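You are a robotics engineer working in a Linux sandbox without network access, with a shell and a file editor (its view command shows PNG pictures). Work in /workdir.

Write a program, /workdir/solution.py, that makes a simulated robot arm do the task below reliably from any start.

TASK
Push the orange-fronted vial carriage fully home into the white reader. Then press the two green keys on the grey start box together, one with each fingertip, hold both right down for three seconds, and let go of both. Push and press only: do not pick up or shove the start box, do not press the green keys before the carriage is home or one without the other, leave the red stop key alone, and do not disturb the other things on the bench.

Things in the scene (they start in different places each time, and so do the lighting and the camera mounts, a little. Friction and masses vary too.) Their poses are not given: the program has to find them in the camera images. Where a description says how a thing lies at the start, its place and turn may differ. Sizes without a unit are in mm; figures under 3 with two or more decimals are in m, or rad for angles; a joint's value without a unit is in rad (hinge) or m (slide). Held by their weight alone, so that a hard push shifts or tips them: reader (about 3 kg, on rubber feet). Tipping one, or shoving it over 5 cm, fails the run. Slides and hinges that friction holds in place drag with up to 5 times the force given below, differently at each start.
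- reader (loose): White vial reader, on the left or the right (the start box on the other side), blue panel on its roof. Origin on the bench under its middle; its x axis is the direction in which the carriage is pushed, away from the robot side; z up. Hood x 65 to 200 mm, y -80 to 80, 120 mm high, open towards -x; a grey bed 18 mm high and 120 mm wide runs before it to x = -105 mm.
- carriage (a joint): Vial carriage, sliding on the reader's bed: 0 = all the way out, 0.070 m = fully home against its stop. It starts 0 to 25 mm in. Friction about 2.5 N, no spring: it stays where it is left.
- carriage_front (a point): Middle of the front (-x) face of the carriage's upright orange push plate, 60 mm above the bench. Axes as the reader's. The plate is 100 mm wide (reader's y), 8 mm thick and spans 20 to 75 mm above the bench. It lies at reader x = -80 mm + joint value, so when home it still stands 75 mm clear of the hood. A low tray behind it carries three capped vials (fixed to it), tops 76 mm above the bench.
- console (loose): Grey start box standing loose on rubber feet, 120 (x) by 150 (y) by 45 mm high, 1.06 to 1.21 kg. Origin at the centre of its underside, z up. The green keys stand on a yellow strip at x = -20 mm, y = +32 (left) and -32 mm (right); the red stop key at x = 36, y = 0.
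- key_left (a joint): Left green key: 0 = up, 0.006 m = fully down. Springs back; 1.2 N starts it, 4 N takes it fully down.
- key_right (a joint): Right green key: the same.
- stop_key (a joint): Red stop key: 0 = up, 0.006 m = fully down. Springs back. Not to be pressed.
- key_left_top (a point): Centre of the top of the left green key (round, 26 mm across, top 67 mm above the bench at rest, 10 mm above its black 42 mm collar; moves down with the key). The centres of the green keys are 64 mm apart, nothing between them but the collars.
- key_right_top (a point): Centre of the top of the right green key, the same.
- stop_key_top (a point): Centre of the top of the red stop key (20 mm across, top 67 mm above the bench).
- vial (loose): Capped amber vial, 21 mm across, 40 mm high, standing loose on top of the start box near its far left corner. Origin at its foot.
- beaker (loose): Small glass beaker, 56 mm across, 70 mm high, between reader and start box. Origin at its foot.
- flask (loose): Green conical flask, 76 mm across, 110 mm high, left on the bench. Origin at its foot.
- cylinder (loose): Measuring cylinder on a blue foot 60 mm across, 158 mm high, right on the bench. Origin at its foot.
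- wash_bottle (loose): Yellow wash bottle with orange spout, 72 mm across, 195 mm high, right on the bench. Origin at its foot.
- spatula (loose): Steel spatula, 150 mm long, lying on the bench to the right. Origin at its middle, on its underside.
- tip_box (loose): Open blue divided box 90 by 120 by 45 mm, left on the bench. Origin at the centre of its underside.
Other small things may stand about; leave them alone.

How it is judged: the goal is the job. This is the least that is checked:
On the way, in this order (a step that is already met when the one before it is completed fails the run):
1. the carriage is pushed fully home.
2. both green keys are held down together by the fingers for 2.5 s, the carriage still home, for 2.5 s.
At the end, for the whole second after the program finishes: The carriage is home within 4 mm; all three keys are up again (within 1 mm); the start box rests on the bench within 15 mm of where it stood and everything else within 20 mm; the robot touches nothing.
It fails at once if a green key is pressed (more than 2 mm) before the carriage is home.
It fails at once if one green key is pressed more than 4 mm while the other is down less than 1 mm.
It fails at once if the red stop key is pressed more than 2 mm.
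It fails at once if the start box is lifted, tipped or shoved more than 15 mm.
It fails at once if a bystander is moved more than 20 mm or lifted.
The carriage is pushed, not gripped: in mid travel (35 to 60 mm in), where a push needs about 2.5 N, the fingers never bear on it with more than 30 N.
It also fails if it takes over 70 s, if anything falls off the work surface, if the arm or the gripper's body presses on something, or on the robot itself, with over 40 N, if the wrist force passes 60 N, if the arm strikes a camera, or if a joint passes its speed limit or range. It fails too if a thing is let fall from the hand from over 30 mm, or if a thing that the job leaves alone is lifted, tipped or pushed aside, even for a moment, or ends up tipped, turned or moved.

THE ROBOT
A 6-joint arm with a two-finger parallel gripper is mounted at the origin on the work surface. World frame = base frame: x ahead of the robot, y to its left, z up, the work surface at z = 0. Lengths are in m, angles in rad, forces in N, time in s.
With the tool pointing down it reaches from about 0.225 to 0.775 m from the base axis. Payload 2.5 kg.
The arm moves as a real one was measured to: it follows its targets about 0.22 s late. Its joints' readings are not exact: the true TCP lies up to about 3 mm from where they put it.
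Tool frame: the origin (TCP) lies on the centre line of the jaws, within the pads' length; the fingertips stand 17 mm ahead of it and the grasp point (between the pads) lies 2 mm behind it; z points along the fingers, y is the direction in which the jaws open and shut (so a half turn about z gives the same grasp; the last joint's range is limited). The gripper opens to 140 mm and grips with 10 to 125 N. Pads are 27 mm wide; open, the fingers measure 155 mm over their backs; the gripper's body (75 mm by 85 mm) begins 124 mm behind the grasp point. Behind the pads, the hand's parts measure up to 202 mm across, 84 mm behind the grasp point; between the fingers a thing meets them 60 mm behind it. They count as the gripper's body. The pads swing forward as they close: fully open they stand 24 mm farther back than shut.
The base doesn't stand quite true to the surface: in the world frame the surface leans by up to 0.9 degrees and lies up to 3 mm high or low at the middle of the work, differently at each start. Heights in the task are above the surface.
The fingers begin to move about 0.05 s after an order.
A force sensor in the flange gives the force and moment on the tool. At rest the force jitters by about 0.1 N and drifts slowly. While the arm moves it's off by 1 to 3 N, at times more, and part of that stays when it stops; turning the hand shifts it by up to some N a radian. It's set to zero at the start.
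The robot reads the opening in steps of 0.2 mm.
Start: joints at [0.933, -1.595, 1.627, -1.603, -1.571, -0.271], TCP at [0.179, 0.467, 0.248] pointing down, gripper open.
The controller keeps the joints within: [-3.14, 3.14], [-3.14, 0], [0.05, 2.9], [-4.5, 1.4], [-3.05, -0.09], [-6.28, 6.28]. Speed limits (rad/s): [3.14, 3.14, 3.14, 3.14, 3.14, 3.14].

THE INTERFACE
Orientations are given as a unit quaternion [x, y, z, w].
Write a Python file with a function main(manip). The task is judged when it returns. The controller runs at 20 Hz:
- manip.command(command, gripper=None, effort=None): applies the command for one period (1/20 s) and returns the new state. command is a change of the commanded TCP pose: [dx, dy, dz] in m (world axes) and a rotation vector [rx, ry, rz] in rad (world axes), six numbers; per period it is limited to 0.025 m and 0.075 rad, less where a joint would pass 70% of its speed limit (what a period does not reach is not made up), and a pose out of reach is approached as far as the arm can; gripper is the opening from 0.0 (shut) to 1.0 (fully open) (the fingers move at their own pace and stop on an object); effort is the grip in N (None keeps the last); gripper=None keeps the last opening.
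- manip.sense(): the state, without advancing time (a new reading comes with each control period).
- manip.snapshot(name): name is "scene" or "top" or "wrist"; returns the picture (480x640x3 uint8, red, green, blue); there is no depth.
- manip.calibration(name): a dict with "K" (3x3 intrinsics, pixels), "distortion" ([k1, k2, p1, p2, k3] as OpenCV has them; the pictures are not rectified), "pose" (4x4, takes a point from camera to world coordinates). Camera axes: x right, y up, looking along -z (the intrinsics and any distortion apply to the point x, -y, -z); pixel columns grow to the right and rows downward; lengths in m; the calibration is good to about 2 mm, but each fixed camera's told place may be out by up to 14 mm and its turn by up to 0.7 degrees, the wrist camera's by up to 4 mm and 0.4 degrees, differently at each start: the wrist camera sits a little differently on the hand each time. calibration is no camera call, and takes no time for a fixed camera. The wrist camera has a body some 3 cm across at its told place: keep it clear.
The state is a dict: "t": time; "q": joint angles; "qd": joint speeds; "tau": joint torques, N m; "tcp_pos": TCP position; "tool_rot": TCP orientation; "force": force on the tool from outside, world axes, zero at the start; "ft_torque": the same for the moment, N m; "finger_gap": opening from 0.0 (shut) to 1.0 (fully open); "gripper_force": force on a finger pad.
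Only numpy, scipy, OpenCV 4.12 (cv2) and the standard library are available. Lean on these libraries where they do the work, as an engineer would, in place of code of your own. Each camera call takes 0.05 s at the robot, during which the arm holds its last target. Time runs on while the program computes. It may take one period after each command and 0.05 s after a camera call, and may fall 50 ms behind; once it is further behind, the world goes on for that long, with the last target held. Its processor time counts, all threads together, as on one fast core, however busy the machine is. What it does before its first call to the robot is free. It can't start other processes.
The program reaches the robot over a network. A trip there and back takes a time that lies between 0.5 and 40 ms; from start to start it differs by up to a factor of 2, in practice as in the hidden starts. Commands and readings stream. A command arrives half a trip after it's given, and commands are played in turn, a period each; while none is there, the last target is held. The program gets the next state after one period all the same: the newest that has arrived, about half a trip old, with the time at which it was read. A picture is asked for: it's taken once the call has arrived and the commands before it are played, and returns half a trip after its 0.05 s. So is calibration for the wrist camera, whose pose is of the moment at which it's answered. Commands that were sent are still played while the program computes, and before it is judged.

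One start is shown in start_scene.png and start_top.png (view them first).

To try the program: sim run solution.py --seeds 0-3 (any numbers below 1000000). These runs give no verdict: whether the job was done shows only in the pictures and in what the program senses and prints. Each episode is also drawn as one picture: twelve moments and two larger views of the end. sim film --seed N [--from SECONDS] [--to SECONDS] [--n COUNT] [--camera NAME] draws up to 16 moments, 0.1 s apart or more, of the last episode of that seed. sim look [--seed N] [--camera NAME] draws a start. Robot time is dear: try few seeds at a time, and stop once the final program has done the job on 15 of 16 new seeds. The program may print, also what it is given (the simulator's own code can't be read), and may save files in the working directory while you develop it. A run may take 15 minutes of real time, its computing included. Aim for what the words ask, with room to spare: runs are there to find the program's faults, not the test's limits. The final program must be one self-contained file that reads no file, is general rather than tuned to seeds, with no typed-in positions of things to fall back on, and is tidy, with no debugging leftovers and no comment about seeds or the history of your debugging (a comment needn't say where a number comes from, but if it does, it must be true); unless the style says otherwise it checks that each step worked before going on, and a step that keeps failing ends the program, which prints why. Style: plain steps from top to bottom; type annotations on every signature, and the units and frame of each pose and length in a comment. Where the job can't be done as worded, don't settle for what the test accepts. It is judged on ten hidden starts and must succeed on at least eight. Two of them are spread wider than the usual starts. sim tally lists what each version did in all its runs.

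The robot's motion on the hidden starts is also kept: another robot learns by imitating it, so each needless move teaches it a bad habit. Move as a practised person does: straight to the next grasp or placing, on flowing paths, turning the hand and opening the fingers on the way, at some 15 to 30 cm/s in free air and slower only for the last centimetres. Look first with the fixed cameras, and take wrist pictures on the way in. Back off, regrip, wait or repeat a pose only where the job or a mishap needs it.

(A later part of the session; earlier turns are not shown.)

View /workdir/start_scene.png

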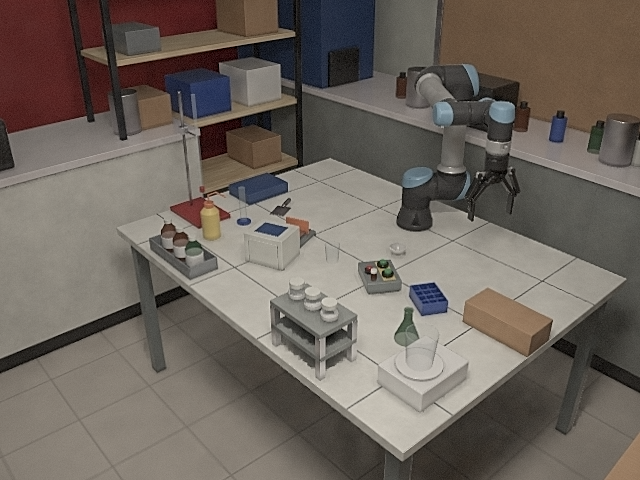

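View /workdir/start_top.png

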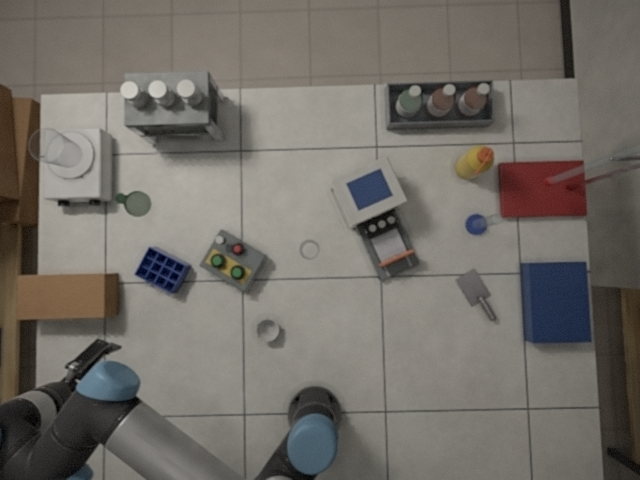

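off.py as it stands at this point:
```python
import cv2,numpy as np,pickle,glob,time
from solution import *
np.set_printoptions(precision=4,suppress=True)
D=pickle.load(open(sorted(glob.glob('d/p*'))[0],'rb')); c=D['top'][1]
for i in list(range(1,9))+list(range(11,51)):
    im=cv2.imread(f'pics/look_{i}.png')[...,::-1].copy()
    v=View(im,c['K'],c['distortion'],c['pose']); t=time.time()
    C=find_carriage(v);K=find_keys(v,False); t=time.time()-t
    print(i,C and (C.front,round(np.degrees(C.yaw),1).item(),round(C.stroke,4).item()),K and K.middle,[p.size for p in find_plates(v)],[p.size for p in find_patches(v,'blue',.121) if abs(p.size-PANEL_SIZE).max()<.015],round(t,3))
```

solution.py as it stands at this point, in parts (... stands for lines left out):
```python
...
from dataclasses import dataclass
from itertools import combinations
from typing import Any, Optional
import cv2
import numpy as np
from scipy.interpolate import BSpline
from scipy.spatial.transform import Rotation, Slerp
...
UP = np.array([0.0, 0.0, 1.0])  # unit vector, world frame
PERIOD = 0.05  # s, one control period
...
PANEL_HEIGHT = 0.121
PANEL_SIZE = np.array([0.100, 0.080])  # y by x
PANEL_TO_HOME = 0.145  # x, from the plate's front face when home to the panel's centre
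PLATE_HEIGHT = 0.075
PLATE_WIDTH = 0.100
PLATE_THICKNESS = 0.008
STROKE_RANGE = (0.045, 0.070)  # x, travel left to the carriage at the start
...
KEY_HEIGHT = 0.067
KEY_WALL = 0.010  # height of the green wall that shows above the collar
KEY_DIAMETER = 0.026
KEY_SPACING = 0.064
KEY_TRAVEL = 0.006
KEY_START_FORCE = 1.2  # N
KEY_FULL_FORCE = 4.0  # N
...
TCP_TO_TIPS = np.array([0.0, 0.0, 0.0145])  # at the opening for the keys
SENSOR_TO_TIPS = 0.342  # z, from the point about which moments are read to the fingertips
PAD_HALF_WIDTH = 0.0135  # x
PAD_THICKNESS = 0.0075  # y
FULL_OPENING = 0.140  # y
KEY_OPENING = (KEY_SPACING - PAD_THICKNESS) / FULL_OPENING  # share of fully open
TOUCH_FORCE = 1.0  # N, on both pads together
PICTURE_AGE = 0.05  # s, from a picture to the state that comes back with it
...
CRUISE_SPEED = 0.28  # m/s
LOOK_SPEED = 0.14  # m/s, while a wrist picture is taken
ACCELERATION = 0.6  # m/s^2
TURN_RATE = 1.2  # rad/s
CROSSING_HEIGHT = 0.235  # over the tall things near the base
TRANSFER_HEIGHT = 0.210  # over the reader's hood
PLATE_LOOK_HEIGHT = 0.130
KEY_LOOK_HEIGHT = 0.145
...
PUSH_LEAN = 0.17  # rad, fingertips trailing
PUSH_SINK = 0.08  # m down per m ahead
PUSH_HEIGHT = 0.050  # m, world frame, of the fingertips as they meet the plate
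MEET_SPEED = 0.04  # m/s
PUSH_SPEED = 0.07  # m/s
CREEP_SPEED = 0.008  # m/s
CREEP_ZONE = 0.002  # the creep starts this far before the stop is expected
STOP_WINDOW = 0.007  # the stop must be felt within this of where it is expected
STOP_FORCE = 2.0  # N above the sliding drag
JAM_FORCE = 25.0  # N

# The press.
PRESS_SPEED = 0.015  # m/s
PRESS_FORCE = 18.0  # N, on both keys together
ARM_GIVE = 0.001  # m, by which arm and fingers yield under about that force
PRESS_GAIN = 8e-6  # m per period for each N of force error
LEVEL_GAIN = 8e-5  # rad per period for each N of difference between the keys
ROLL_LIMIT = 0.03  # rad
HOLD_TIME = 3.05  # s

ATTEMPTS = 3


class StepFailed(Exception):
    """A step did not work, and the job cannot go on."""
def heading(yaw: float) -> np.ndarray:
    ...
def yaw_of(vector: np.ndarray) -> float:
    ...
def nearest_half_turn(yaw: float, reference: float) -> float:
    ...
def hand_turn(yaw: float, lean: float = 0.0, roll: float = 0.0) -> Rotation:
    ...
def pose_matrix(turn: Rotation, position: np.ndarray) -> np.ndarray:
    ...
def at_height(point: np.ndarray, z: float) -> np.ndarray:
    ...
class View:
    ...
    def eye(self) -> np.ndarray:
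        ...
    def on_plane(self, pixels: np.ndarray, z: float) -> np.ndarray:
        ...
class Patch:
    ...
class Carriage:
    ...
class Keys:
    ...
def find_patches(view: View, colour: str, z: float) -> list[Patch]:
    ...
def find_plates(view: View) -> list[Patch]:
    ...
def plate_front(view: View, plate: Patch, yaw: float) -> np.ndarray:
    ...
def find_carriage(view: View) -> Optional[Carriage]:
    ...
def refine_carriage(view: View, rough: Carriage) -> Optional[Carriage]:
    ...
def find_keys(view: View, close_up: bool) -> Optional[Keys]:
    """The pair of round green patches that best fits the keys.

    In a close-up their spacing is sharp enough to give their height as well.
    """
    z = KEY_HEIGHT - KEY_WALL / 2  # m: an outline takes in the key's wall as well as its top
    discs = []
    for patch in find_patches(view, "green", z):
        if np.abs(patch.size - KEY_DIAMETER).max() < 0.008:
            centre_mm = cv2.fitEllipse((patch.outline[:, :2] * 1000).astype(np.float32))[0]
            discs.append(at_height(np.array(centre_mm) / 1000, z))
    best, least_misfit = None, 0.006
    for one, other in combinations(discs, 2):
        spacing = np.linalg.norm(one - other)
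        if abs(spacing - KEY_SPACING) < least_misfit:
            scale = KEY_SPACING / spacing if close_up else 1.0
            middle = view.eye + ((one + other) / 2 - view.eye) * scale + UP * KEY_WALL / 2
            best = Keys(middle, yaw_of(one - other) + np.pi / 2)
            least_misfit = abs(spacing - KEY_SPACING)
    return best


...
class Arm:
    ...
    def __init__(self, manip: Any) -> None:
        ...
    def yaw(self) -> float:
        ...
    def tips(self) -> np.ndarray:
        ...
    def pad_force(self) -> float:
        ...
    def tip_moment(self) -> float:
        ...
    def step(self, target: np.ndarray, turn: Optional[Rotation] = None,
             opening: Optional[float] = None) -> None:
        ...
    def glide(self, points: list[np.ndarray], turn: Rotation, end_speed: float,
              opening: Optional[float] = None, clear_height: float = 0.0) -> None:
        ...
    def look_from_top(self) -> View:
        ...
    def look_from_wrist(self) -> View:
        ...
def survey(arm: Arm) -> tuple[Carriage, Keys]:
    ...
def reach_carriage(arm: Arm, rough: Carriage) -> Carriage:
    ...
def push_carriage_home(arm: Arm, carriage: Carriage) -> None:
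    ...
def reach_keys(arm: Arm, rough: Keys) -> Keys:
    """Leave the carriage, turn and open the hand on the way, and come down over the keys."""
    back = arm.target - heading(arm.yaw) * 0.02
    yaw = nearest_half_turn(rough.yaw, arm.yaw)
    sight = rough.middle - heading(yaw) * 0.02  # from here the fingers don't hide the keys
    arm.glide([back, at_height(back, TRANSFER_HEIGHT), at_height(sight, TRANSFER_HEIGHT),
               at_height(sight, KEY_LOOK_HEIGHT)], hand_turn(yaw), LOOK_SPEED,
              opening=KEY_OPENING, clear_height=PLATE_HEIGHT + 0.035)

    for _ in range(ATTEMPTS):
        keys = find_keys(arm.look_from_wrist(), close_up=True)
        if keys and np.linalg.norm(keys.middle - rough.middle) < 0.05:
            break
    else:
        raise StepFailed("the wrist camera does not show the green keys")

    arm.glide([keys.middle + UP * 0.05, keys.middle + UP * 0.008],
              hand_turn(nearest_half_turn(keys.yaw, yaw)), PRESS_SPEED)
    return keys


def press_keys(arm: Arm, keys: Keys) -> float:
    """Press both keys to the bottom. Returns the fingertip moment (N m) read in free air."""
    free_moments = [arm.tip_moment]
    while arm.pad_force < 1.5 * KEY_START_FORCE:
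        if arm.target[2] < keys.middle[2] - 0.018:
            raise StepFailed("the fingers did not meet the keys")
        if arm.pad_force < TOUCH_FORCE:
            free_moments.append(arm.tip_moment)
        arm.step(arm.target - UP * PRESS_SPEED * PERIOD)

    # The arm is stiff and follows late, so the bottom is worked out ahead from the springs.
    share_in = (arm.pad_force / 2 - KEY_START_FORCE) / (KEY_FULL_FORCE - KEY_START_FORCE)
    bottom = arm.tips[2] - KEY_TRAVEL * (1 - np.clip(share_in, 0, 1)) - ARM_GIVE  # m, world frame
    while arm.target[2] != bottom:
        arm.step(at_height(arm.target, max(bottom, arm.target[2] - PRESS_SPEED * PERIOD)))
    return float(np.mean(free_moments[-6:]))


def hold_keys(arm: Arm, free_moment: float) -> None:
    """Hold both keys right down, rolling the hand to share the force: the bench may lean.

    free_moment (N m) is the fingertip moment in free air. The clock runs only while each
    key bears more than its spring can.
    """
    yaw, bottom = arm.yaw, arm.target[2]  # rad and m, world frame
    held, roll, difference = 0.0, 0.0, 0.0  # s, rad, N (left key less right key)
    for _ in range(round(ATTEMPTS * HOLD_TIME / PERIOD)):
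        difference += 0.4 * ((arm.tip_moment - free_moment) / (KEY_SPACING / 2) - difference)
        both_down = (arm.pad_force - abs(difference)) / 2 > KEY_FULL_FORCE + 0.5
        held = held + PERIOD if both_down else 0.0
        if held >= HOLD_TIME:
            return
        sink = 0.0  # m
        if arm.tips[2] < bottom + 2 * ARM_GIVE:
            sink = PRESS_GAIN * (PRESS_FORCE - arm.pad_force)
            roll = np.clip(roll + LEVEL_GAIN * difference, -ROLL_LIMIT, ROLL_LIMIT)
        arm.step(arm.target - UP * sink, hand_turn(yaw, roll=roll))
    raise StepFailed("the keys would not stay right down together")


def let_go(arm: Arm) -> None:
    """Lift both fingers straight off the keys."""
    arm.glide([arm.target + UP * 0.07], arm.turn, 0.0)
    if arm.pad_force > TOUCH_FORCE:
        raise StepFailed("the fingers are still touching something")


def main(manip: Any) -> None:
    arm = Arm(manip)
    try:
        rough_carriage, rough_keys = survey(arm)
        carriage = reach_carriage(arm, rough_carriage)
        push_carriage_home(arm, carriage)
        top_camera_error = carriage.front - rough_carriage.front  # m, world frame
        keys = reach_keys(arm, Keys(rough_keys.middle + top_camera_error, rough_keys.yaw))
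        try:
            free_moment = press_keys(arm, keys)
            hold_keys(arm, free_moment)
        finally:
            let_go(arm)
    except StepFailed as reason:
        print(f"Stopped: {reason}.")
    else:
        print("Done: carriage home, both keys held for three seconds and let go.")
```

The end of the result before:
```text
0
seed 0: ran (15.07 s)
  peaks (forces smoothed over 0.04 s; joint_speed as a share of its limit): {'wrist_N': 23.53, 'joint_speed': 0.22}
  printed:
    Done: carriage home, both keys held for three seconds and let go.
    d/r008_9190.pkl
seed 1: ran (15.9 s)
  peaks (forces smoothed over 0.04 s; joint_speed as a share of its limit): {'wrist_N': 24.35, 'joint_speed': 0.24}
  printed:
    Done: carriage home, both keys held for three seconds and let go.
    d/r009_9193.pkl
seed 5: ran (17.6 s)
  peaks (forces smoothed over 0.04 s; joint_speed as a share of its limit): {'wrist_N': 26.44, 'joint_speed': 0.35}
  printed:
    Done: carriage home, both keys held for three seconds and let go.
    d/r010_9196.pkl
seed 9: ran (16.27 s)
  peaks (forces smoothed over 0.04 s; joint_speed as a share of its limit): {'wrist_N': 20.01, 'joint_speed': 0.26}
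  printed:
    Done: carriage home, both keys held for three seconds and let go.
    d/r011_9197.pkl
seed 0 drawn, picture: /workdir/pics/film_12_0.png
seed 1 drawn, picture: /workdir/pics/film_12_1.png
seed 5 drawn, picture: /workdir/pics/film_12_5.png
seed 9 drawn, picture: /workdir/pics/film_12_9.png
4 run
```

```bash
cd /workdir; python3 an2.py d/r008* d/r009* d/r010* d/r011*; sim film --seed 5 --from 3.2 --to 8 --n 16 --camera scene
```

View /workdir/m.png

```text
===== d/r008_9190.pkl stroke 49.9
reader moved [ 0. -0.  0.] left(top) [np.float64(1.2)]
x [-1.   1.   2.3  4.3  6.6  9.2 12.  15.  18.  21.  23.9 26.7 29.4 31.8 34.1 36.2 38.2 39.9 41.4 42.7 43.8 44.7 45.5 46.1 46.7 47.2 47.7 48.1 48.5 48.9 49.2 49.3 49.4 49.3 49.1 48.8 47.9 46.1 43.9 41.5 39.1 37.  35.1
 33.6 32.5 31.7 31.2 31.  31.1]
pad [ 0.   7.7  8.9  9.   9.3  9.5  9.5  9.5  9.5  9.5  9.6  9.5  9.5  9.5  9.5  9.4  9.4  9.4  9.4  9.3  9.4  9.2  9.2  9.2  9.3  9.3  9.1  9.2  9.3  9.3 12.8 15.8 18.2 16.4 12.5  4.6  0.   0.   0.   0.   0.   0.   0.
  0.   0.   0.   0.   0.   0. ]
Fa [ 0.6  6.7  8.1  7.8  8.1  7.8  7.7  7.7  7.5  7.7  7.3  7.9  7.8  7.6  7.2  7.2  7.1  6.5  7.   7.5  7.8  7.1  7.1  7.1  7.7  7.5  7.5  7.4  7.7  7.5 10.4 13.5 15.5 13.8 10.5  4.  -0.6 -1.  -1.4 -0.5 -0.1  0.1 -0.3
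 -0.3 -0.2 -0.9 -1.4 -0.3 -0.5]
Fz [ 0.1  3.2  7.2  8.3  8.8 10.4 10.6 10.8 10.4 11.3 10.8 11.1 11.1 11.5 11.7 11.2 11.1 11.2 10.6 10.2 10.9 10.6 11.  10.9 11.8 11.4 11.2 10.6 11.4 11.1 13.2 15.1 16.7 15.8 13.9  5.2 -0.5 -0.4 -1.8 -0.4 -1.5 -1.  -1.
 -0.1 -0.2  0.1  0.7 -0.   0.1]
keys k 27 z [ 70.6  69.2  67.7  66.3  64.9  64.2  64.   63.9  63.9  63.9  63.9  63.9  63.9  63.9  64.   64.   64.   64.   64.   64.   64.   64.   64.   64.   64.   64.   64.   64.   64.   64.   64.   64.   64.   64.   64.   64.
  64.   64.   64.   64.   64.   64.   64.3  67.1  74.2  86.2 100.9 114.2]
pad [ 0.   3.1  4.4  5.7  7.  13.5 17.8 19.9 21.1 21.4 21.1 20.6 20.  19.5 19.  18.5 18.2 18.1 17.9 17.8 17.8 17.8 17.8 17.8 17.9 17.8 17.8 17.9 18.  18.  18.1 18.1 18.1 18.1 18.1 18.  18.  18.  18.  17.9 17.9 17.6  7.5
  4.7  0.   0.   0.   0. ]
diff [  3.4   7.1   4.9  -1.4  -1.6   6.8   9.9  10.1  13.5  15.    9.8   5.2  -5.   -2.8  -7.7  -6.  -10.8  -8.2  -3.4  -2.   -1.4   0.2   3.9   6.5   6.5   6.    3.4   3.5  -2.6  -4.6  -6.4  -7.5  -5.4  -2.7  -3.6  -2.2
   0.3   1.9  -0.7   2.8   1.7   1.3  -4.5   2.3  -2.9   2.4  -3.   -7.8]
gaps [0.12, 0.13] first 0.1333
===== d/r009_9193.pkl stroke 61.9
reader moved [0.8 0.5 0. ] left(top) [np.float64(1.6)]
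x [-0.6  0.6  2.4  4.5  6.8  9.4 12.3 15.4 18.5 21.8 25.1 28.4 31.6 34.6 37.5 40.3 42.8 45.2 47.3 49.3 51.1 52.7 54.1 55.2 56.2 57.  57.7 58.2 58.8 59.3 59.7 60.1 60.5 61.  61.4 61.5 61.7 62.2 62.2 62.  61.5 60.3 58.4
 56.2 53.8 51.5 49.3 47.4 45.9]
pad [ 0.  13.  13.1 13.3 13.6 13.7 13.9 13.8 13.9 13.8 13.9 13.8 13.8 13.8 13.8 13.8 13.8 13.8 13.8 13.7 13.7 13.7 13.7 13.7 13.5 13.7 13.7 13.6 13.7 13.5 13.6 13.7 13.6 13.6 14.8 18.8 18.7 16.9 15.3  9.5  0.9  0.   0.
  0.   0.   0.   0.   0.   0. ]
Fa [ 0.1 12.2 11.6 10.9 10.8 11.2 11.6 11.4 11.4 11.2 11.  11.7 11.5 11.2 11.7 10.8 11.4 10.9 10.7 11.5 11.3 11.2 11.4 10.8 10.9 11.6 11.2 11.5 11.5 11.2 11.5 11.6 12.  11.6 11.7 15.9 16.3 14.  12.9  8.   1.1 -0.8 -1.5
 -1.1 -0.3 -0.9  0.2 -0.2  0.1]
Fz [ 0.2  9.6 10.8 11.7 13.9 14.6 15.  15.  15.8 15.  15.4 14.6 15.3 15.1 15.3 15.9 15.6 15.2 15.2 15.4 14.7 14.9 15.  15.8 15.  15.7 15.4 15.3 15.8 15.  15.2 15.4 15.2 15.  16.  18.3 18.6 17.5 17.2 10.6  0.8 -0.2 -1.
 -0.7 -0.8 -0.8 -1.1 -0.7 -1.2]
keys k 26 z [ 67.   65.6  64.2  62.8  61.5  60.6  60.4  60.3  60.3  60.2  60.2  60.2  60.2  60.2  60.2  60.2  60.2  60.2  60.2  60.2  60.2  60.2  60.2  60.2  60.2  60.2  60.2  60.2  60.2  60.2  60.2  60.2  60.2  60.2  60.2  60.2
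  60.2  60.2  60.2  60.2  60.2  60.5  63.1  70.   81.9  96.6 110. ]
pad [ 0.   3.   4.2  5.5  6.8  7.6 12.4 14.3 15.7 16.7 17.2 17.6 17.8 17.9 18.  18.  18.  18.  18.  18.1 18.1 18.1 18.1 18.1 18.1 18.  18.  18.  18.  18.  18.  17.9 17.9 17.9 18.  18.  18.  18.  18.  18.  17.8  8.5  5.
  0.   0.   0.   0. ]
diff [-0.4  1.5  1.2  4.1  3.2  2.   6.1  6.6  8.1  7.8  6.1  4.  -0.3  0.8 -0.7 -0.3  0.1 -2.1 -1.  -1.7 -1.4  1.8  2.5 -1.5 -0.6  0.9  1.1 -0.3  2.1 -0.9  0.3  1.1 -0.5  0.8  1.   1.1 -1.5 -0.2 -0.1 -0.5  1.2  3.7  5.1
  1.2  2.8 -6.6 -5.6]
gaps [0.13, 0.13] first 0.1417
===== d/r010_9196.pkl stroke 57.2
reader moved [-0.2 -0.   0. ] left(top) [np.float64(0.1)]
x [-1.   1.   2.3  4.4  6.7  9.2 12.1 15.1 18.3 21.5 24.7 27.8 30.8 33.6 36.3 38.8 41.1 43.2 45.1 46.8 48.4 49.7 50.8 51.7 52.5 53.1 53.7 54.2 54.6 55.1 55.5 55.9 56.4 56.8 57.2 57.6 58.  58.4 58.8 59.2 59.6 59.8 59.9
 60.  59.9 59.7 59.4 58.5 56.7 54.5 52.1 49.7 47.5 45.7 44.2 43.  42.2 41.6 41.2 40.9 40.8 40.9 41.1 41.6 42.2 42.9 43.8 44.7 45.7 46.6 47.6 48.6 49.5 50.5 51.5 52.4 53.4 54.4 55.3 56.3]
pad [ 0.   6.4 11.5 11.8 12.1 12.1 12.  12.  12.  12.  12.  12.  11.9 12.  12.  11.9 12.  11.9 11.8 11.8 11.9 11.9 11.8 11.8 11.8 11.9 11.8 11.9 11.9 11.9 11.9 11.9 12.  11.7 12.  11.9 12.  12.  12.  12.  12.  15.6 18.6
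 21.  19.1 14.9  6.5  0.   0.   0.   0.   0.   0.   0.   0.   0.   0.   0.   0.   0.   0.   0.   0.   0.   0.   0.   0.   0.   0.   0.   0.   0.   0.   0.   0.   0.   0.   0.   0.   0. ]
Fa [ 0.3  5.4 10.7 11.3 11.4 11.1 10.4 10.6 10.4 10.3 10.2 10.  10.  10.  10.1 10.1  9.8  9.5 10.5  9.9  9.6 10.  10.4 10.1 10.2 10.1  9.9  9.7  9.9 10.1 10.5 10.2 10.2 10.  10.3  9.8  9.8 10.   9.9  9.8 10.  13.  15.7
 18.  16.1 12.4  5.4 -0.1  0.1  0.7  0.1  0.3  0.7 -0.5  0.2 -0.8  0.3  0.2  0.2  1.  -0.1  0.2  0.4 -0.7 -0.8 -0.  -0.3 -0.6 -0.7 -0.5 -0.6 -0.1 -0.2  0.1 -0.6 -0.1  0.1 -0.9 -0.4 -0.8]
Fz [ 0.1  2.5 10.3 12.2 14.  13.8 13.7 13.5 13.7 14.1 13.8 13.5 12.8 13.  13.5 12.9 13.6 13.6 13.4 13.6 14.1 14.6 14.1 14.3 13.9 14.7 13.5 13.9 14.2 14.1 14.1 13.7 14.4 13.4 14.2 14.1 14.  14.3 14.4 14.1 14.5 16.5 18.2
 19.6 18.8 16.4  7.4 -0.8 -0.8 -0.9 -1.1 -1.4 -0.7 -1.1 -0.1 -0.2  0.3 -0.2  0.  -0.2 -0.5 -0.1 -0.5  0.3 -0.5  0.  -0.3  0.4  0.4  0.  -0.3 -0.4  0.6 -1.4  0.2  0.5 -0.   0.5  0.1 -0.7]
keys k 19 z [ 73.5  71.7  70.1  68.7  67.3  66.6  66.4  66.3  66.3  66.3  66.3  66.2  66.2  66.3  66.3  66.3  66.3  66.3  66.3  66.3  66.3  66.3  66.3  66.3  66.3  66.3  66.3  66.3  66.3  66.3  66.3  66.3  66.3  66.3  66.3  66.3
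  66.3  66.3  66.3  66.3  66.3  66.3  66.4  67.5  72.3  81.7  95.6 110. ]
pad [ 0.   2.9  4.3  5.7  6.9 11.6 15.  16.6 17.7 18.5 19.  19.3 19.4 19.4 19.3 19.2 19.  18.8 18.4 18.1 18.  17.9 17.8 17.7 17.7 17.7 17.7 17.8 17.8 17.9 18.  18.  18.  18.  18.  18.1 18.  18.  18.  18.  18.  18.1 14.8
  6.6  2.1  0.   0.   0. ]
diff [ 3.8  0.8  3.8  9.2  9.7  7.1  9.7 13.7 13.6 12.1  5.7  4.5  2.5 -2.8 -0.3 -4.2 -5.6 -5.2 -2.8 -3.  -2.9 -2.5 -3.   0.1  0.6  0.5  1.   1.5  3.   1.9  1.5  0.7  0.2  0.7 -0.1 -2.3  2.4  1.1  2.2  1.4  1.  -0.8 -0.9
  4.6  0.4  4.5  7.1  4.2]
gaps [0.13, 0.12] first 0.15
===== d/r011_9197.pkl stroke 70.2
reader moved [-185.7  -57.2    0. ] left(top) [np.float64(-193.6)]
x [-0.8  0.8  2.8  4.9  7.1  9.6 12.3 15.4 18.5 21.8 25.2 28.6 32.  35.3 38.6 41.7 44.7 47.5 50.2 52.6 54.9 57.  58.8 60.5 62.  63.2 64.3 65.1 65.9 66.5 67.  67.5 68.  68.4 68.8 68.9 69.  69.  68.8 68.5 67.8 66.3 64.2
 61.9 59.7 57.5 55.6]
pad [ 0.2  6.3  6.3  6.3  6.4  6.4  6.4  6.5  6.5  6.5  6.5  6.5  6.5  6.5  6.5  6.5  6.4  6.4  6.4  6.3  6.3  6.3  6.3  6.2  6.2  6.2  6.1  6.1  6.1  6.2  6.1  6.1  6.1  6.1  8.6 12.  15.1 14.4 11.2  4.8  0.   0.   0.
  0.   0.   0.   0. ]
Fa [ 0.1  6.1  5.7  5.5  6.   5.8  5.8  6.   5.8  5.7  5.8  5.9  5.3  5.4  6.   5.6  5.5  5.3  5.8  5.7  5.   5.8  5.3  5.   4.9  5.4  5.6  5.3  5.6  5.1  5.3  4.8  5.4  5.5  7.9 10.7 13.5 12.8  9.8  4.3 -0.6 -0.3  0.1
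 -0.1 -0.5 -0.9 -0.4]
Fz [ 0.5  6.6  7.3  7.2  6.8  6.8  7.3  7.4  7.1  7.4  7.1  7.3  7.   8.   7.3  7.5  6.9  7.1  7.1  7.1  6.8  7.2  7.   6.9  6.9  6.8  7.   7.2  7.5  7.3  7.2  7.3  6.7  6.6  8.2 10.4 12.4 12.6 10.7  5.3 -0.3 -0.6 -0.9
 -1.4 -1.1 -0.8 -1.2]
keys k 25 z [ 66.3  64.9  63.5  62.1  60.7  59.7  59.5  59.4  59.4  59.4  59.3  59.3  59.3  59.2  59.2  59.2  59.2  59.2  59.2  59.2  59.2  59.2  59.2  59.2  59.2  59.2  59.2  59.2  59.2  59.2  59.1  59.1  59.1  59.1  59.1  59.2
  59.2  59.2  59.2  59.2  59.2  59.2  59.1  59.2  59.2  59.1  59.1  59.2  60.   64.3  73.2  86.9 101.5]
pad [ 0.   2.6  3.9  5.2  6.4  8.3 14.2 16.2 17.3 17.8 18.  17.8 17.5 17.1 16.7 16.7 16.7 16.7 16.5 16.7 16.8 17.1 17.3 17.5 17.7 17.9 18.  18.1 18.1 18.  18.1 18.  18.  17.9 17.8 17.7 17.8 17.8 17.9 18.  18.1 18.1 18.1
 18.2 18.1 18.1 18.  15.9  7.   2.8  0.   0.   0. ]
diff [-3.  -4.7 -2.1  1.8  1.8  0.   3.4  8.2  9.2 10.3 11.2  8.8 10.6  8.1 10.2  5.5 -0.1 -1.4 -3.9 -7.9 -8.  -3.7 -5.1 -3.4  2.7  3.2  6.5  5.8  4.7  6.   5.1  3.7 -2.6 -1.6 -1.9 -5.5 -4.7 -4.7 -2.2 -1.7 -0.5  2.3  2.1
  6.1  2.9  0.8  4.8  1.3  2.9 -0.1  3.3 -3.7  0.7]
gaps [0.13, 0.13] first 0.15
picture: /workdir/pics/part_0_5.png
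```

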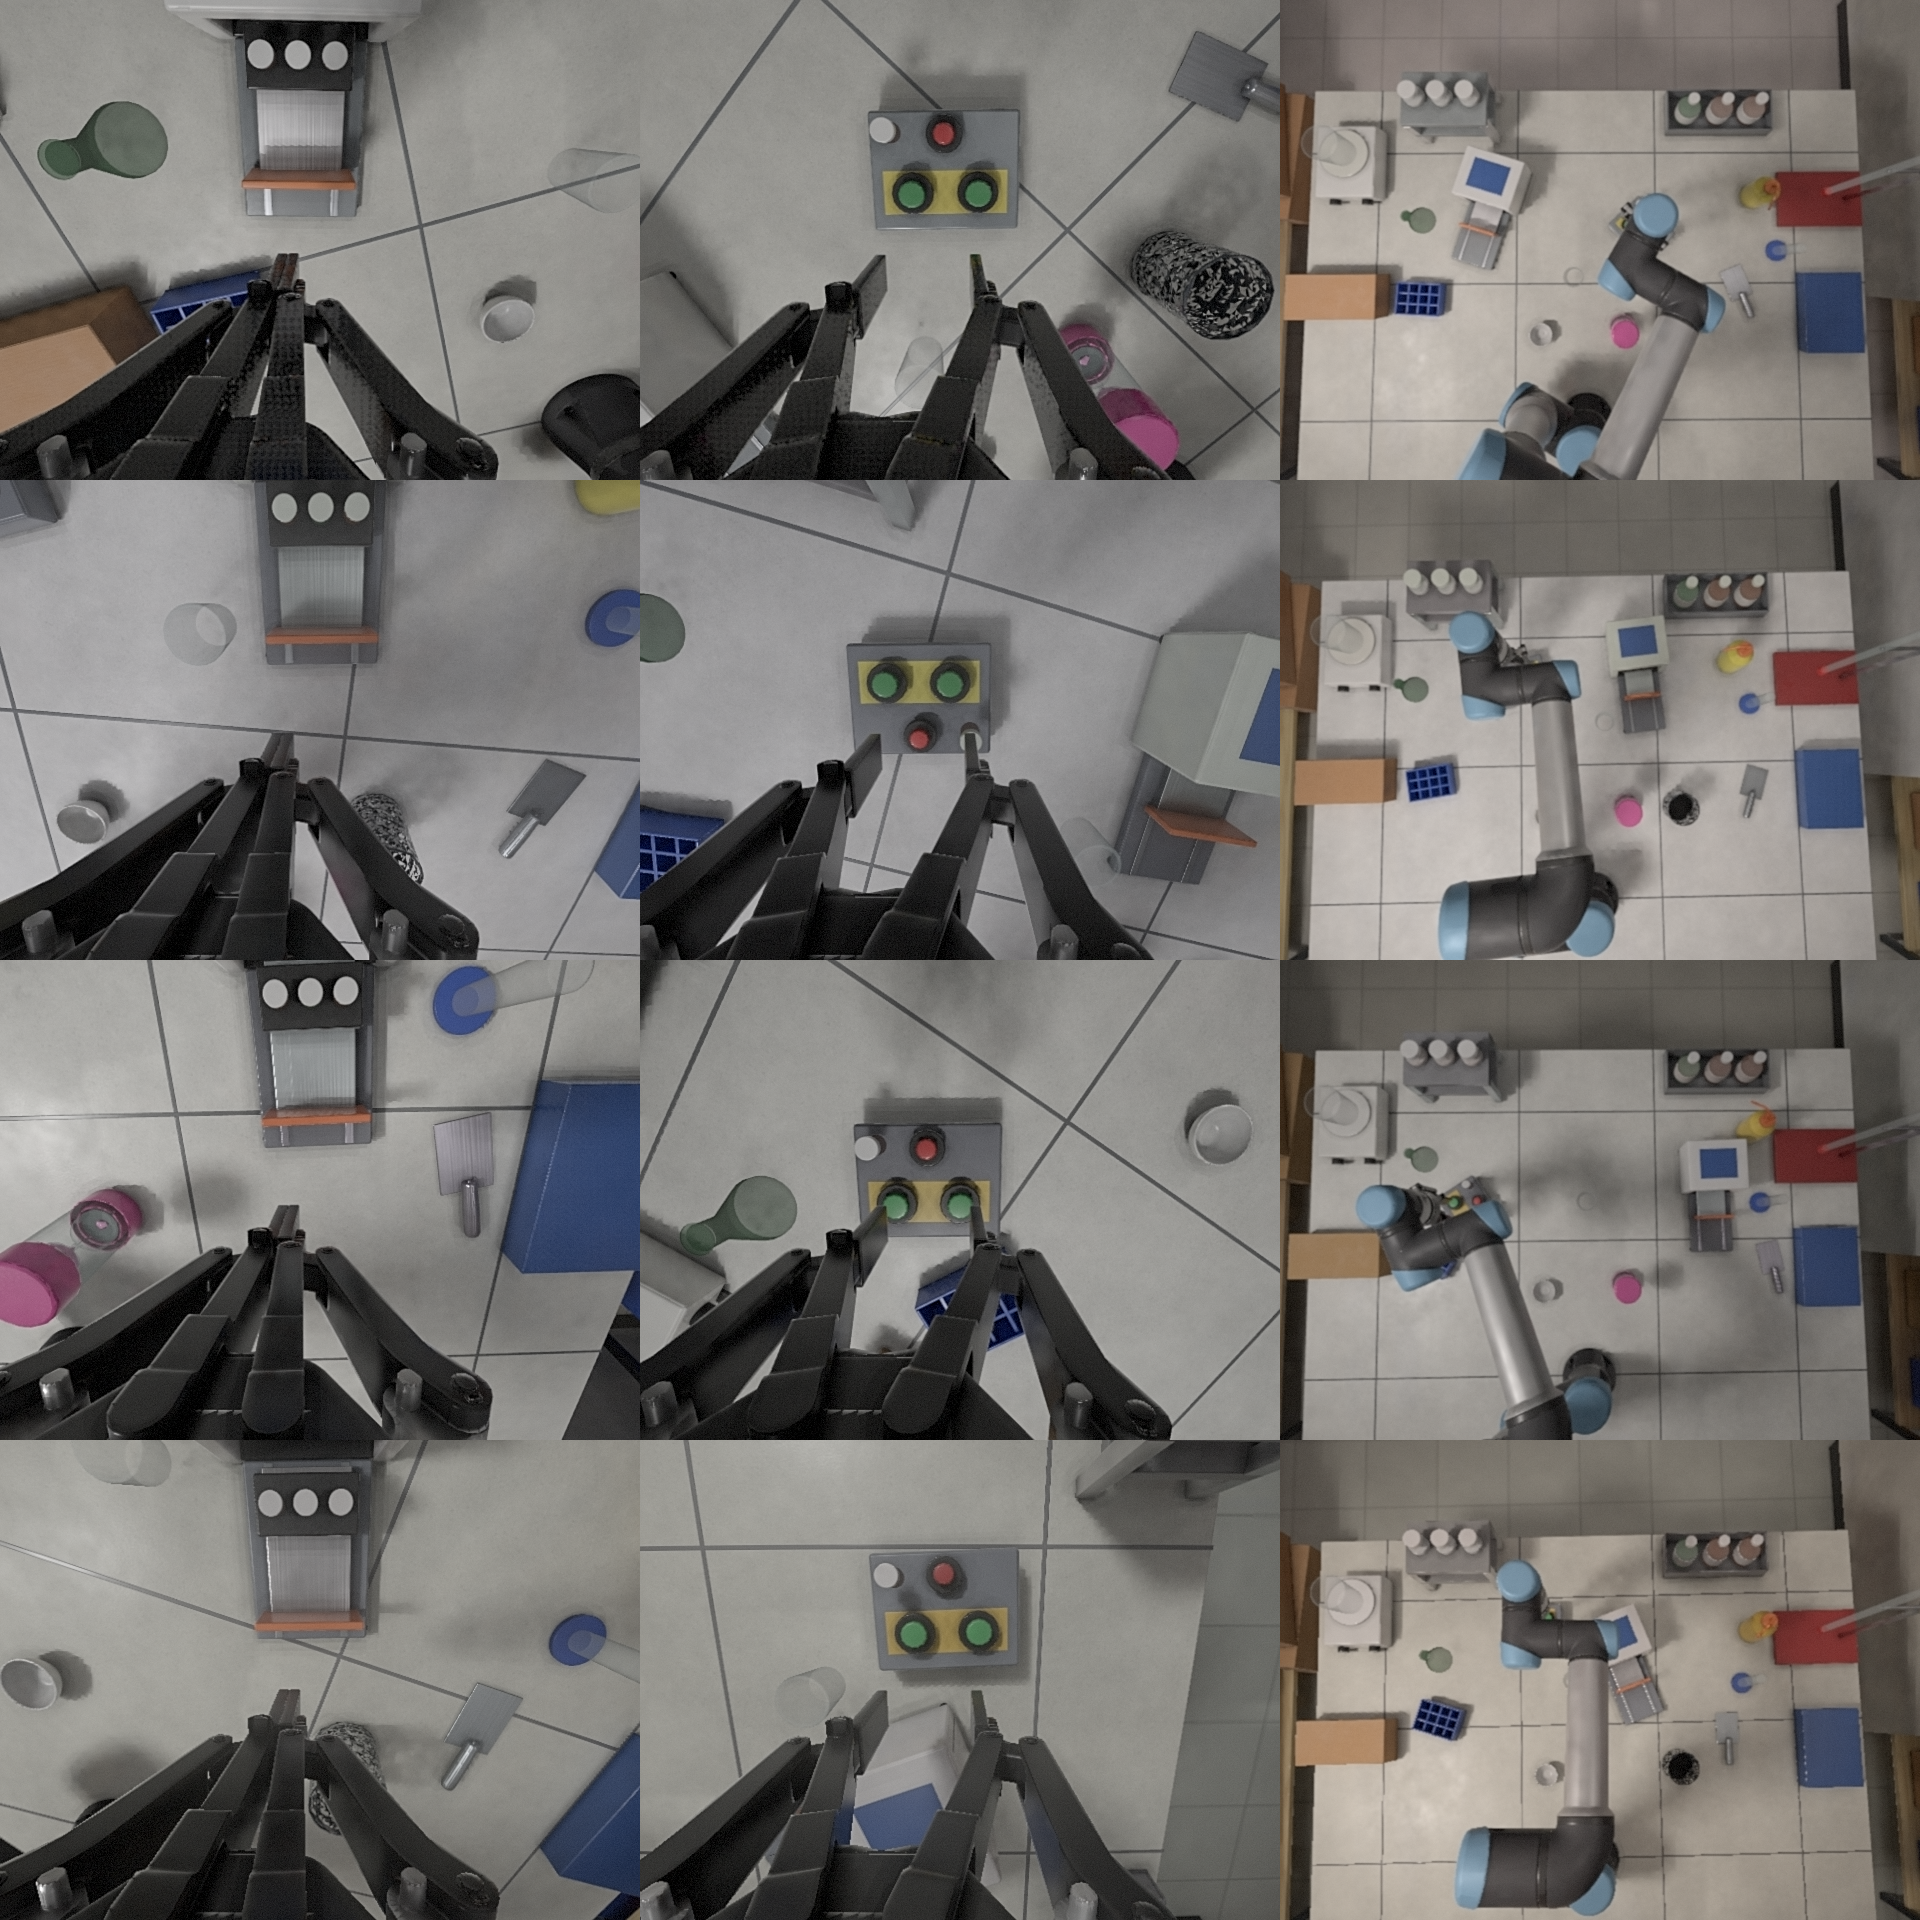

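```bash
cd /workdir; cat > lv.py <<'E'
import pickle,glob,numpy as np
from solution import *
np.set_printoptions(precision=1,suppress=True,linewidth=200)
for n,f in enumerate(sorted(glob.glob('d/r*'))):
    D=pickle.load(open(f,'rb')); p=[p for p in D['pics'] if p['n']=='wrist']; p=p[3] if n<2 else p[-1]
    S=D['log'][p['i']:]; g=np.array([s['gripper_force']*2 for s in S]); k=np.argmax(g>1); j=np.argmax(g>7.5)
    R=[Rotation.from_quat(s['tool_rot']).as_matrix() for s in S]; yaw=yaw_of(R[k][:,0])
    M=np.array([(s['ft_torque']+np.cross(UP*.342,s['force']))@heading(yaw) for s in S]); M=(M-M[k-6:k].mean())/.032
    Fl=np.array([s['force']@heading(yaw+np.pi/2) for s in S]); Fl-=Fl[k-6:k].mean()
    print(f,'yaw %.0f soft %.1f'%(np.degrees(yaw),M[k+2:j].mean()),'roll mrad',np.array([-r[2,1]*1e3 for r in R])[j:j+70:5],'Flat',Fl[j:j+70:10])
E
python3 lv.py
```

View /workdir/pics/part_0_5.png

```text
d/r002_3702.pkl yaw -46 soft 1.3 roll mrad [0.2 0.7] Flat [-1.4]
d/r003_3703.pkl yaw 17 soft -4.6 roll mrad [-0.2 -0.8 -1.  -1.  -1.  -1.  -1.  -1.  -1.  -1.  -1.  -1.  -1.  -1. ] Flat [1.6 2.8 3.  2.9 2.7 2.9 2.9]
d/r004_5579.pkl yaw -52 soft -3.8 roll mrad [ 0.9  1.7  3.4  6.5  9.9 12.8 15.1 15.8 14.7 13.5 13.3 13.8 14.4 14.2] Flat [-4.3 -7.5 -6.1 -6.2 -6.6 -6.4 -6.4]
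d/r005_5581.pkl yaw 83 soft -1.7 roll mrad [-0.6 -1.4 -0.6  1.6  4.3  6.6  7.8  8.2  7.9  7.6  7.8  8.2  8.3  8. ] Flat [3.6 7.6 7.4 7.4 7.6 7.5 7.9]
d/r006_5577.pkl yaw -18 soft 2.1 roll mrad [-0.2 -0.3  2.6  8.  13.4 16.6 16.3 14.4 12.3 11.  11.6 13.1 13.9 13.5] Flat [1.6 2.9 3.2 3.6 3.3 2.9 3.2]
d/r007_5578.pkl yaw 17 soft 3.0 roll mrad [-0.2  0.   1.4  3.8  5.4  5.7  5.3  5.1  5.4  5.6  5.5  5.   4.6  4.4] Flat [0.3 0.5 0.7 0.7 0.5 0.5 0.9]
d/r008_9190.pkl yaw -46 soft 0.1 roll mrad [ 0.2  0.8  3.5  7.9 10.1  8.9  6.3  4.5  4.7  6.3  7.9  7.7  6.   4.5] Flat [-2.  -3.6 -2.2 -2.1 -2.7 -1.9 -2. ]
d/r009_9193.pkl yaw 17 soft 2.9 roll mrad [-0.2  0.   1.6  3.9  5.4  5.6  5.4  5.   4.9  4.8  5.   5.1  5.3  5.5] Flat [0.3 0.2 0.4 0.6 0.6 0.6 0.3]
d/r010_9196.pkl yaw -56 soft 5.8 roll mrad [ 0.9  2.7  6.1 10.1 12.4 12.5 11.3 10.   9.1  8.8  9.2  9.9 10.2 10.3] Flat [-4.8 -8.4 -7.9 -7.6 -7.6 -7.8 -7.5]
d/r011_9197.pkl yaw 93 soft 0.1 roll mrad [-0.5 -1.2  0.1  3.3  7.2 10.6 11.6 10.3  8.1  7.4  8.6 10.4 11.4 10.9] Flat [3.6 8.  7.9 8.4 8.1 8.3 8.7]
```

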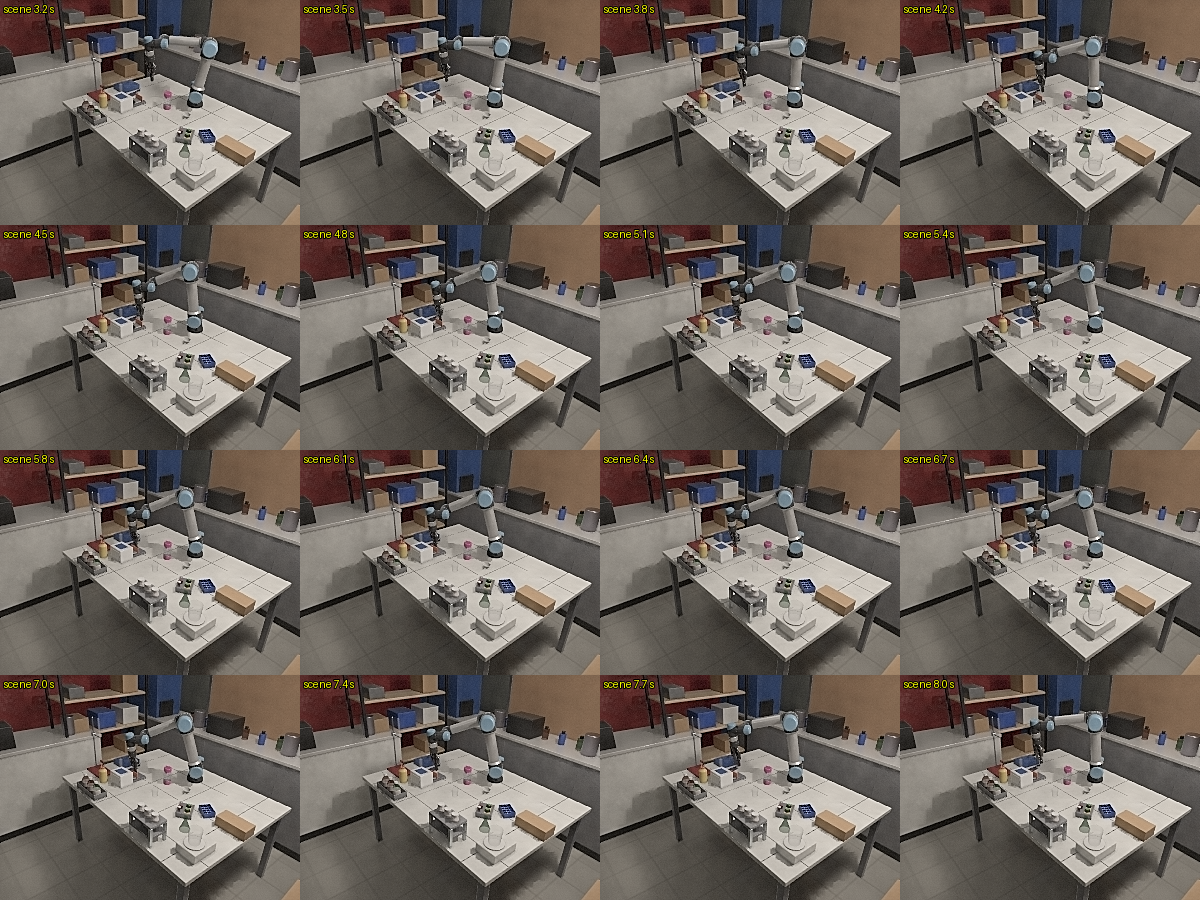

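```bash
cd /workdir; python3 - <<'E'
s=open('solution.py').read()
def r(a,b):
    global s
    assert a in s,a
    s=s.replace(a,b)
r('''LEVEL_GAIN = 8e-5  # rad per period for each N of difference between the keys
ROLL_LIMIT = 0.03  # rad
''','''ROLL_TRIM = 0.009  # rad, the roll at which the fingertips bear evenly on average
ROLL_LIMIT = 0.035  # rad
LEVEL_GAIN = 6e-5  # rad per period for each N of difference between the keys
LEVEL_DEADBAND = 1.5  # N
''')
r('''            centre_mm = cv2.fitEllipse((patch.outline[:, :2] * 1000).astype(np.float32))[0]
            discs.append(at_height(np.array(centre_mm) / 1000, z))
''','''            rim_mm = cv2.convexHull((patch.outline[:, :2] * 1000).astype(np.float32))
            if len(rim_mm) >= 8:  # the hull bridges any bite that a fingertip takes out
                discs.append(at_height(np.array(cv2.fitEllipse(rim_mm)[0]) / 1000, z))
''')
r("heading(yaw) * 0.02  # from","heading(yaw) * 0.025  # from")
r("hand_turn(nearest_half_turn(keys.yaw, yaw)), PRESS_SPEED)","hand_turn(nearest_half_turn(keys.yaw, yaw), roll=ROLL_TRIM), PRESS_SPEED)")
a=s.index('def press_keys'); b=s.index('def let_go')
s=s[:a]+'''def press_keys(arm: Arm, keys: Keys) -> float:
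    """Press both keys to the bottom.

    Returns the fingertip moment (N m) read on the way, while the springs shared the force evenly.
    """
    while arm.pad_force < 1.5 * KEY_START_FORCE:
        if arm.target[2] < keys.middle[2] - 0.018:
            raise StepFailed("the fingers did not meet the keys")
        arm.step(arm.target - UP * PRESS_SPEED * PERIOD)

    # The arm is stiff and follows late, so the bottom is worked out ahead from the springs.
    share_in = (arm.pad_force / 2 - KEY_START_FORCE) / (KEY_FULL_FORCE - KEY_START_FORCE)
    bottom = arm.tips[2] - KEY_TRAVEL * (1 - np.clip(share_in, 0, 1)) - ARM_GIVE  # m, world frame
    moments = []  # N m
    for _ in range(round(1.5 / PERIOD)):
        moments.append(arm.tip_moment)
        arm.step(at_height(arm.target, max(bottom, arm.target[2] - PRESS_SPEED * PERIOD)))
        if arm.pad_force > 1.7 * KEY_FULL_FORCE:
            return float(np.mean(moments))
    raise StepFailed("the keys did not push back as two keys should")


def hold_keys(arm: Arm, even_moment: float) -> None:
    """Hold both keys right down, rolling the hand to share the force: the bench may lean.

    even_moment (N m) is the fingertip moment with the force shared evenly. The clock runs
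    only while each key bears more than its spring can.
    """
    yaw = arm.yaw
    held, roll, difference = 0.0, ROLL_TRIM, 0.0  # s, rad, N (left key less right key)
    for _ in range(round(ATTEMPTS * HOLD_TIME / PERIOD)):
        difference += 0.4 * ((arm.tip_moment - even_moment) / (KEY_SPACING / 2) - difference)
        both_down = (arm.pad_force - abs(difference)) / 2 > KEY_FULL_FORCE + 0.5
        held = held + PERIOD if both_down else 0.0
        if held >= HOLD_TIME:
            return
        excess = difference - np.clip(difference, -LEVEL_DEADBAND, LEVEL_DEADBAND)  # N
        roll = np.clip(roll + LEVEL_GAIN * excess, -ROLL_LIMIT, ROLL_LIMIT)
        sink = PRESS_GAIN * (PRESS_FORCE - arm.pad_force)  # m
        arm.step(arm.target - UP * sink, hand_turn(yaw, roll=roll))
    raise StepFailed("the keys would not stay right down together")


'''+s[b:]
r('''            free_moment = press_keys(arm, keys)
            hold_keys(arm, free_moment)''','''            even_moment = press_keys(arm, keys)
            hold_keys(arm, even_moment)''')
r("ARM_GIVE = 0.001 ","ARM_GIVE = 0.0008 ")
open('solution.py','w').write(s)
E
sed -i 's/find_keys(v,False)/find_keys(v,False)/' off.py; python3 off.py | grep -c None
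for s in $(seq 200 299); do sim look --seed $s --camera top >/dev/null; done
cat > off2.py <<'E'
import cv2,numpy as np,pickle,glob
from solution import *
c=pickle.load(open(sorted(glob.glob('d/p*'))[0],'rb'))['top'][1]
o=[]
for i in range(51,151):
    v=View(cv2.imread(f'pics/look_{i}.png')[...,::-1].copy(),c['K'],c['distortion'],c['pose'])
    C=find_carriage(v);K=find_keys(v,False)
    if not(C and K): print('FAIL',i,C,K); continue
    o.append([i+149,*C.front[:2],np.degrees(C.yaw),C.stroke,*K.middle[:2],np.linalg.norm(K.middle-C.front),np.linalg.norm(K.middle[:2])])
o=np.array(o); np.set_printoptions(precision=3,suppress=True,linewidth=200); print(o.min(0),o.max(0),o[o.argmin(0),0],o[o.argmax(0),0],sep='\n')
E
python3 off2.py
```

```text
0
[200.      0.354  -0.354 -38.665   0.044   0.371  -0.325   0.167   0.461]
[299.      0.622   0.373  44.43    0.075   0.677   0.33    0.673   0.707]
[200. 269. 262. 297. 235. 202. 256. 221. 229.]
[299. 228. 208. 220. 208. 245. 271. 256. 245.]
```

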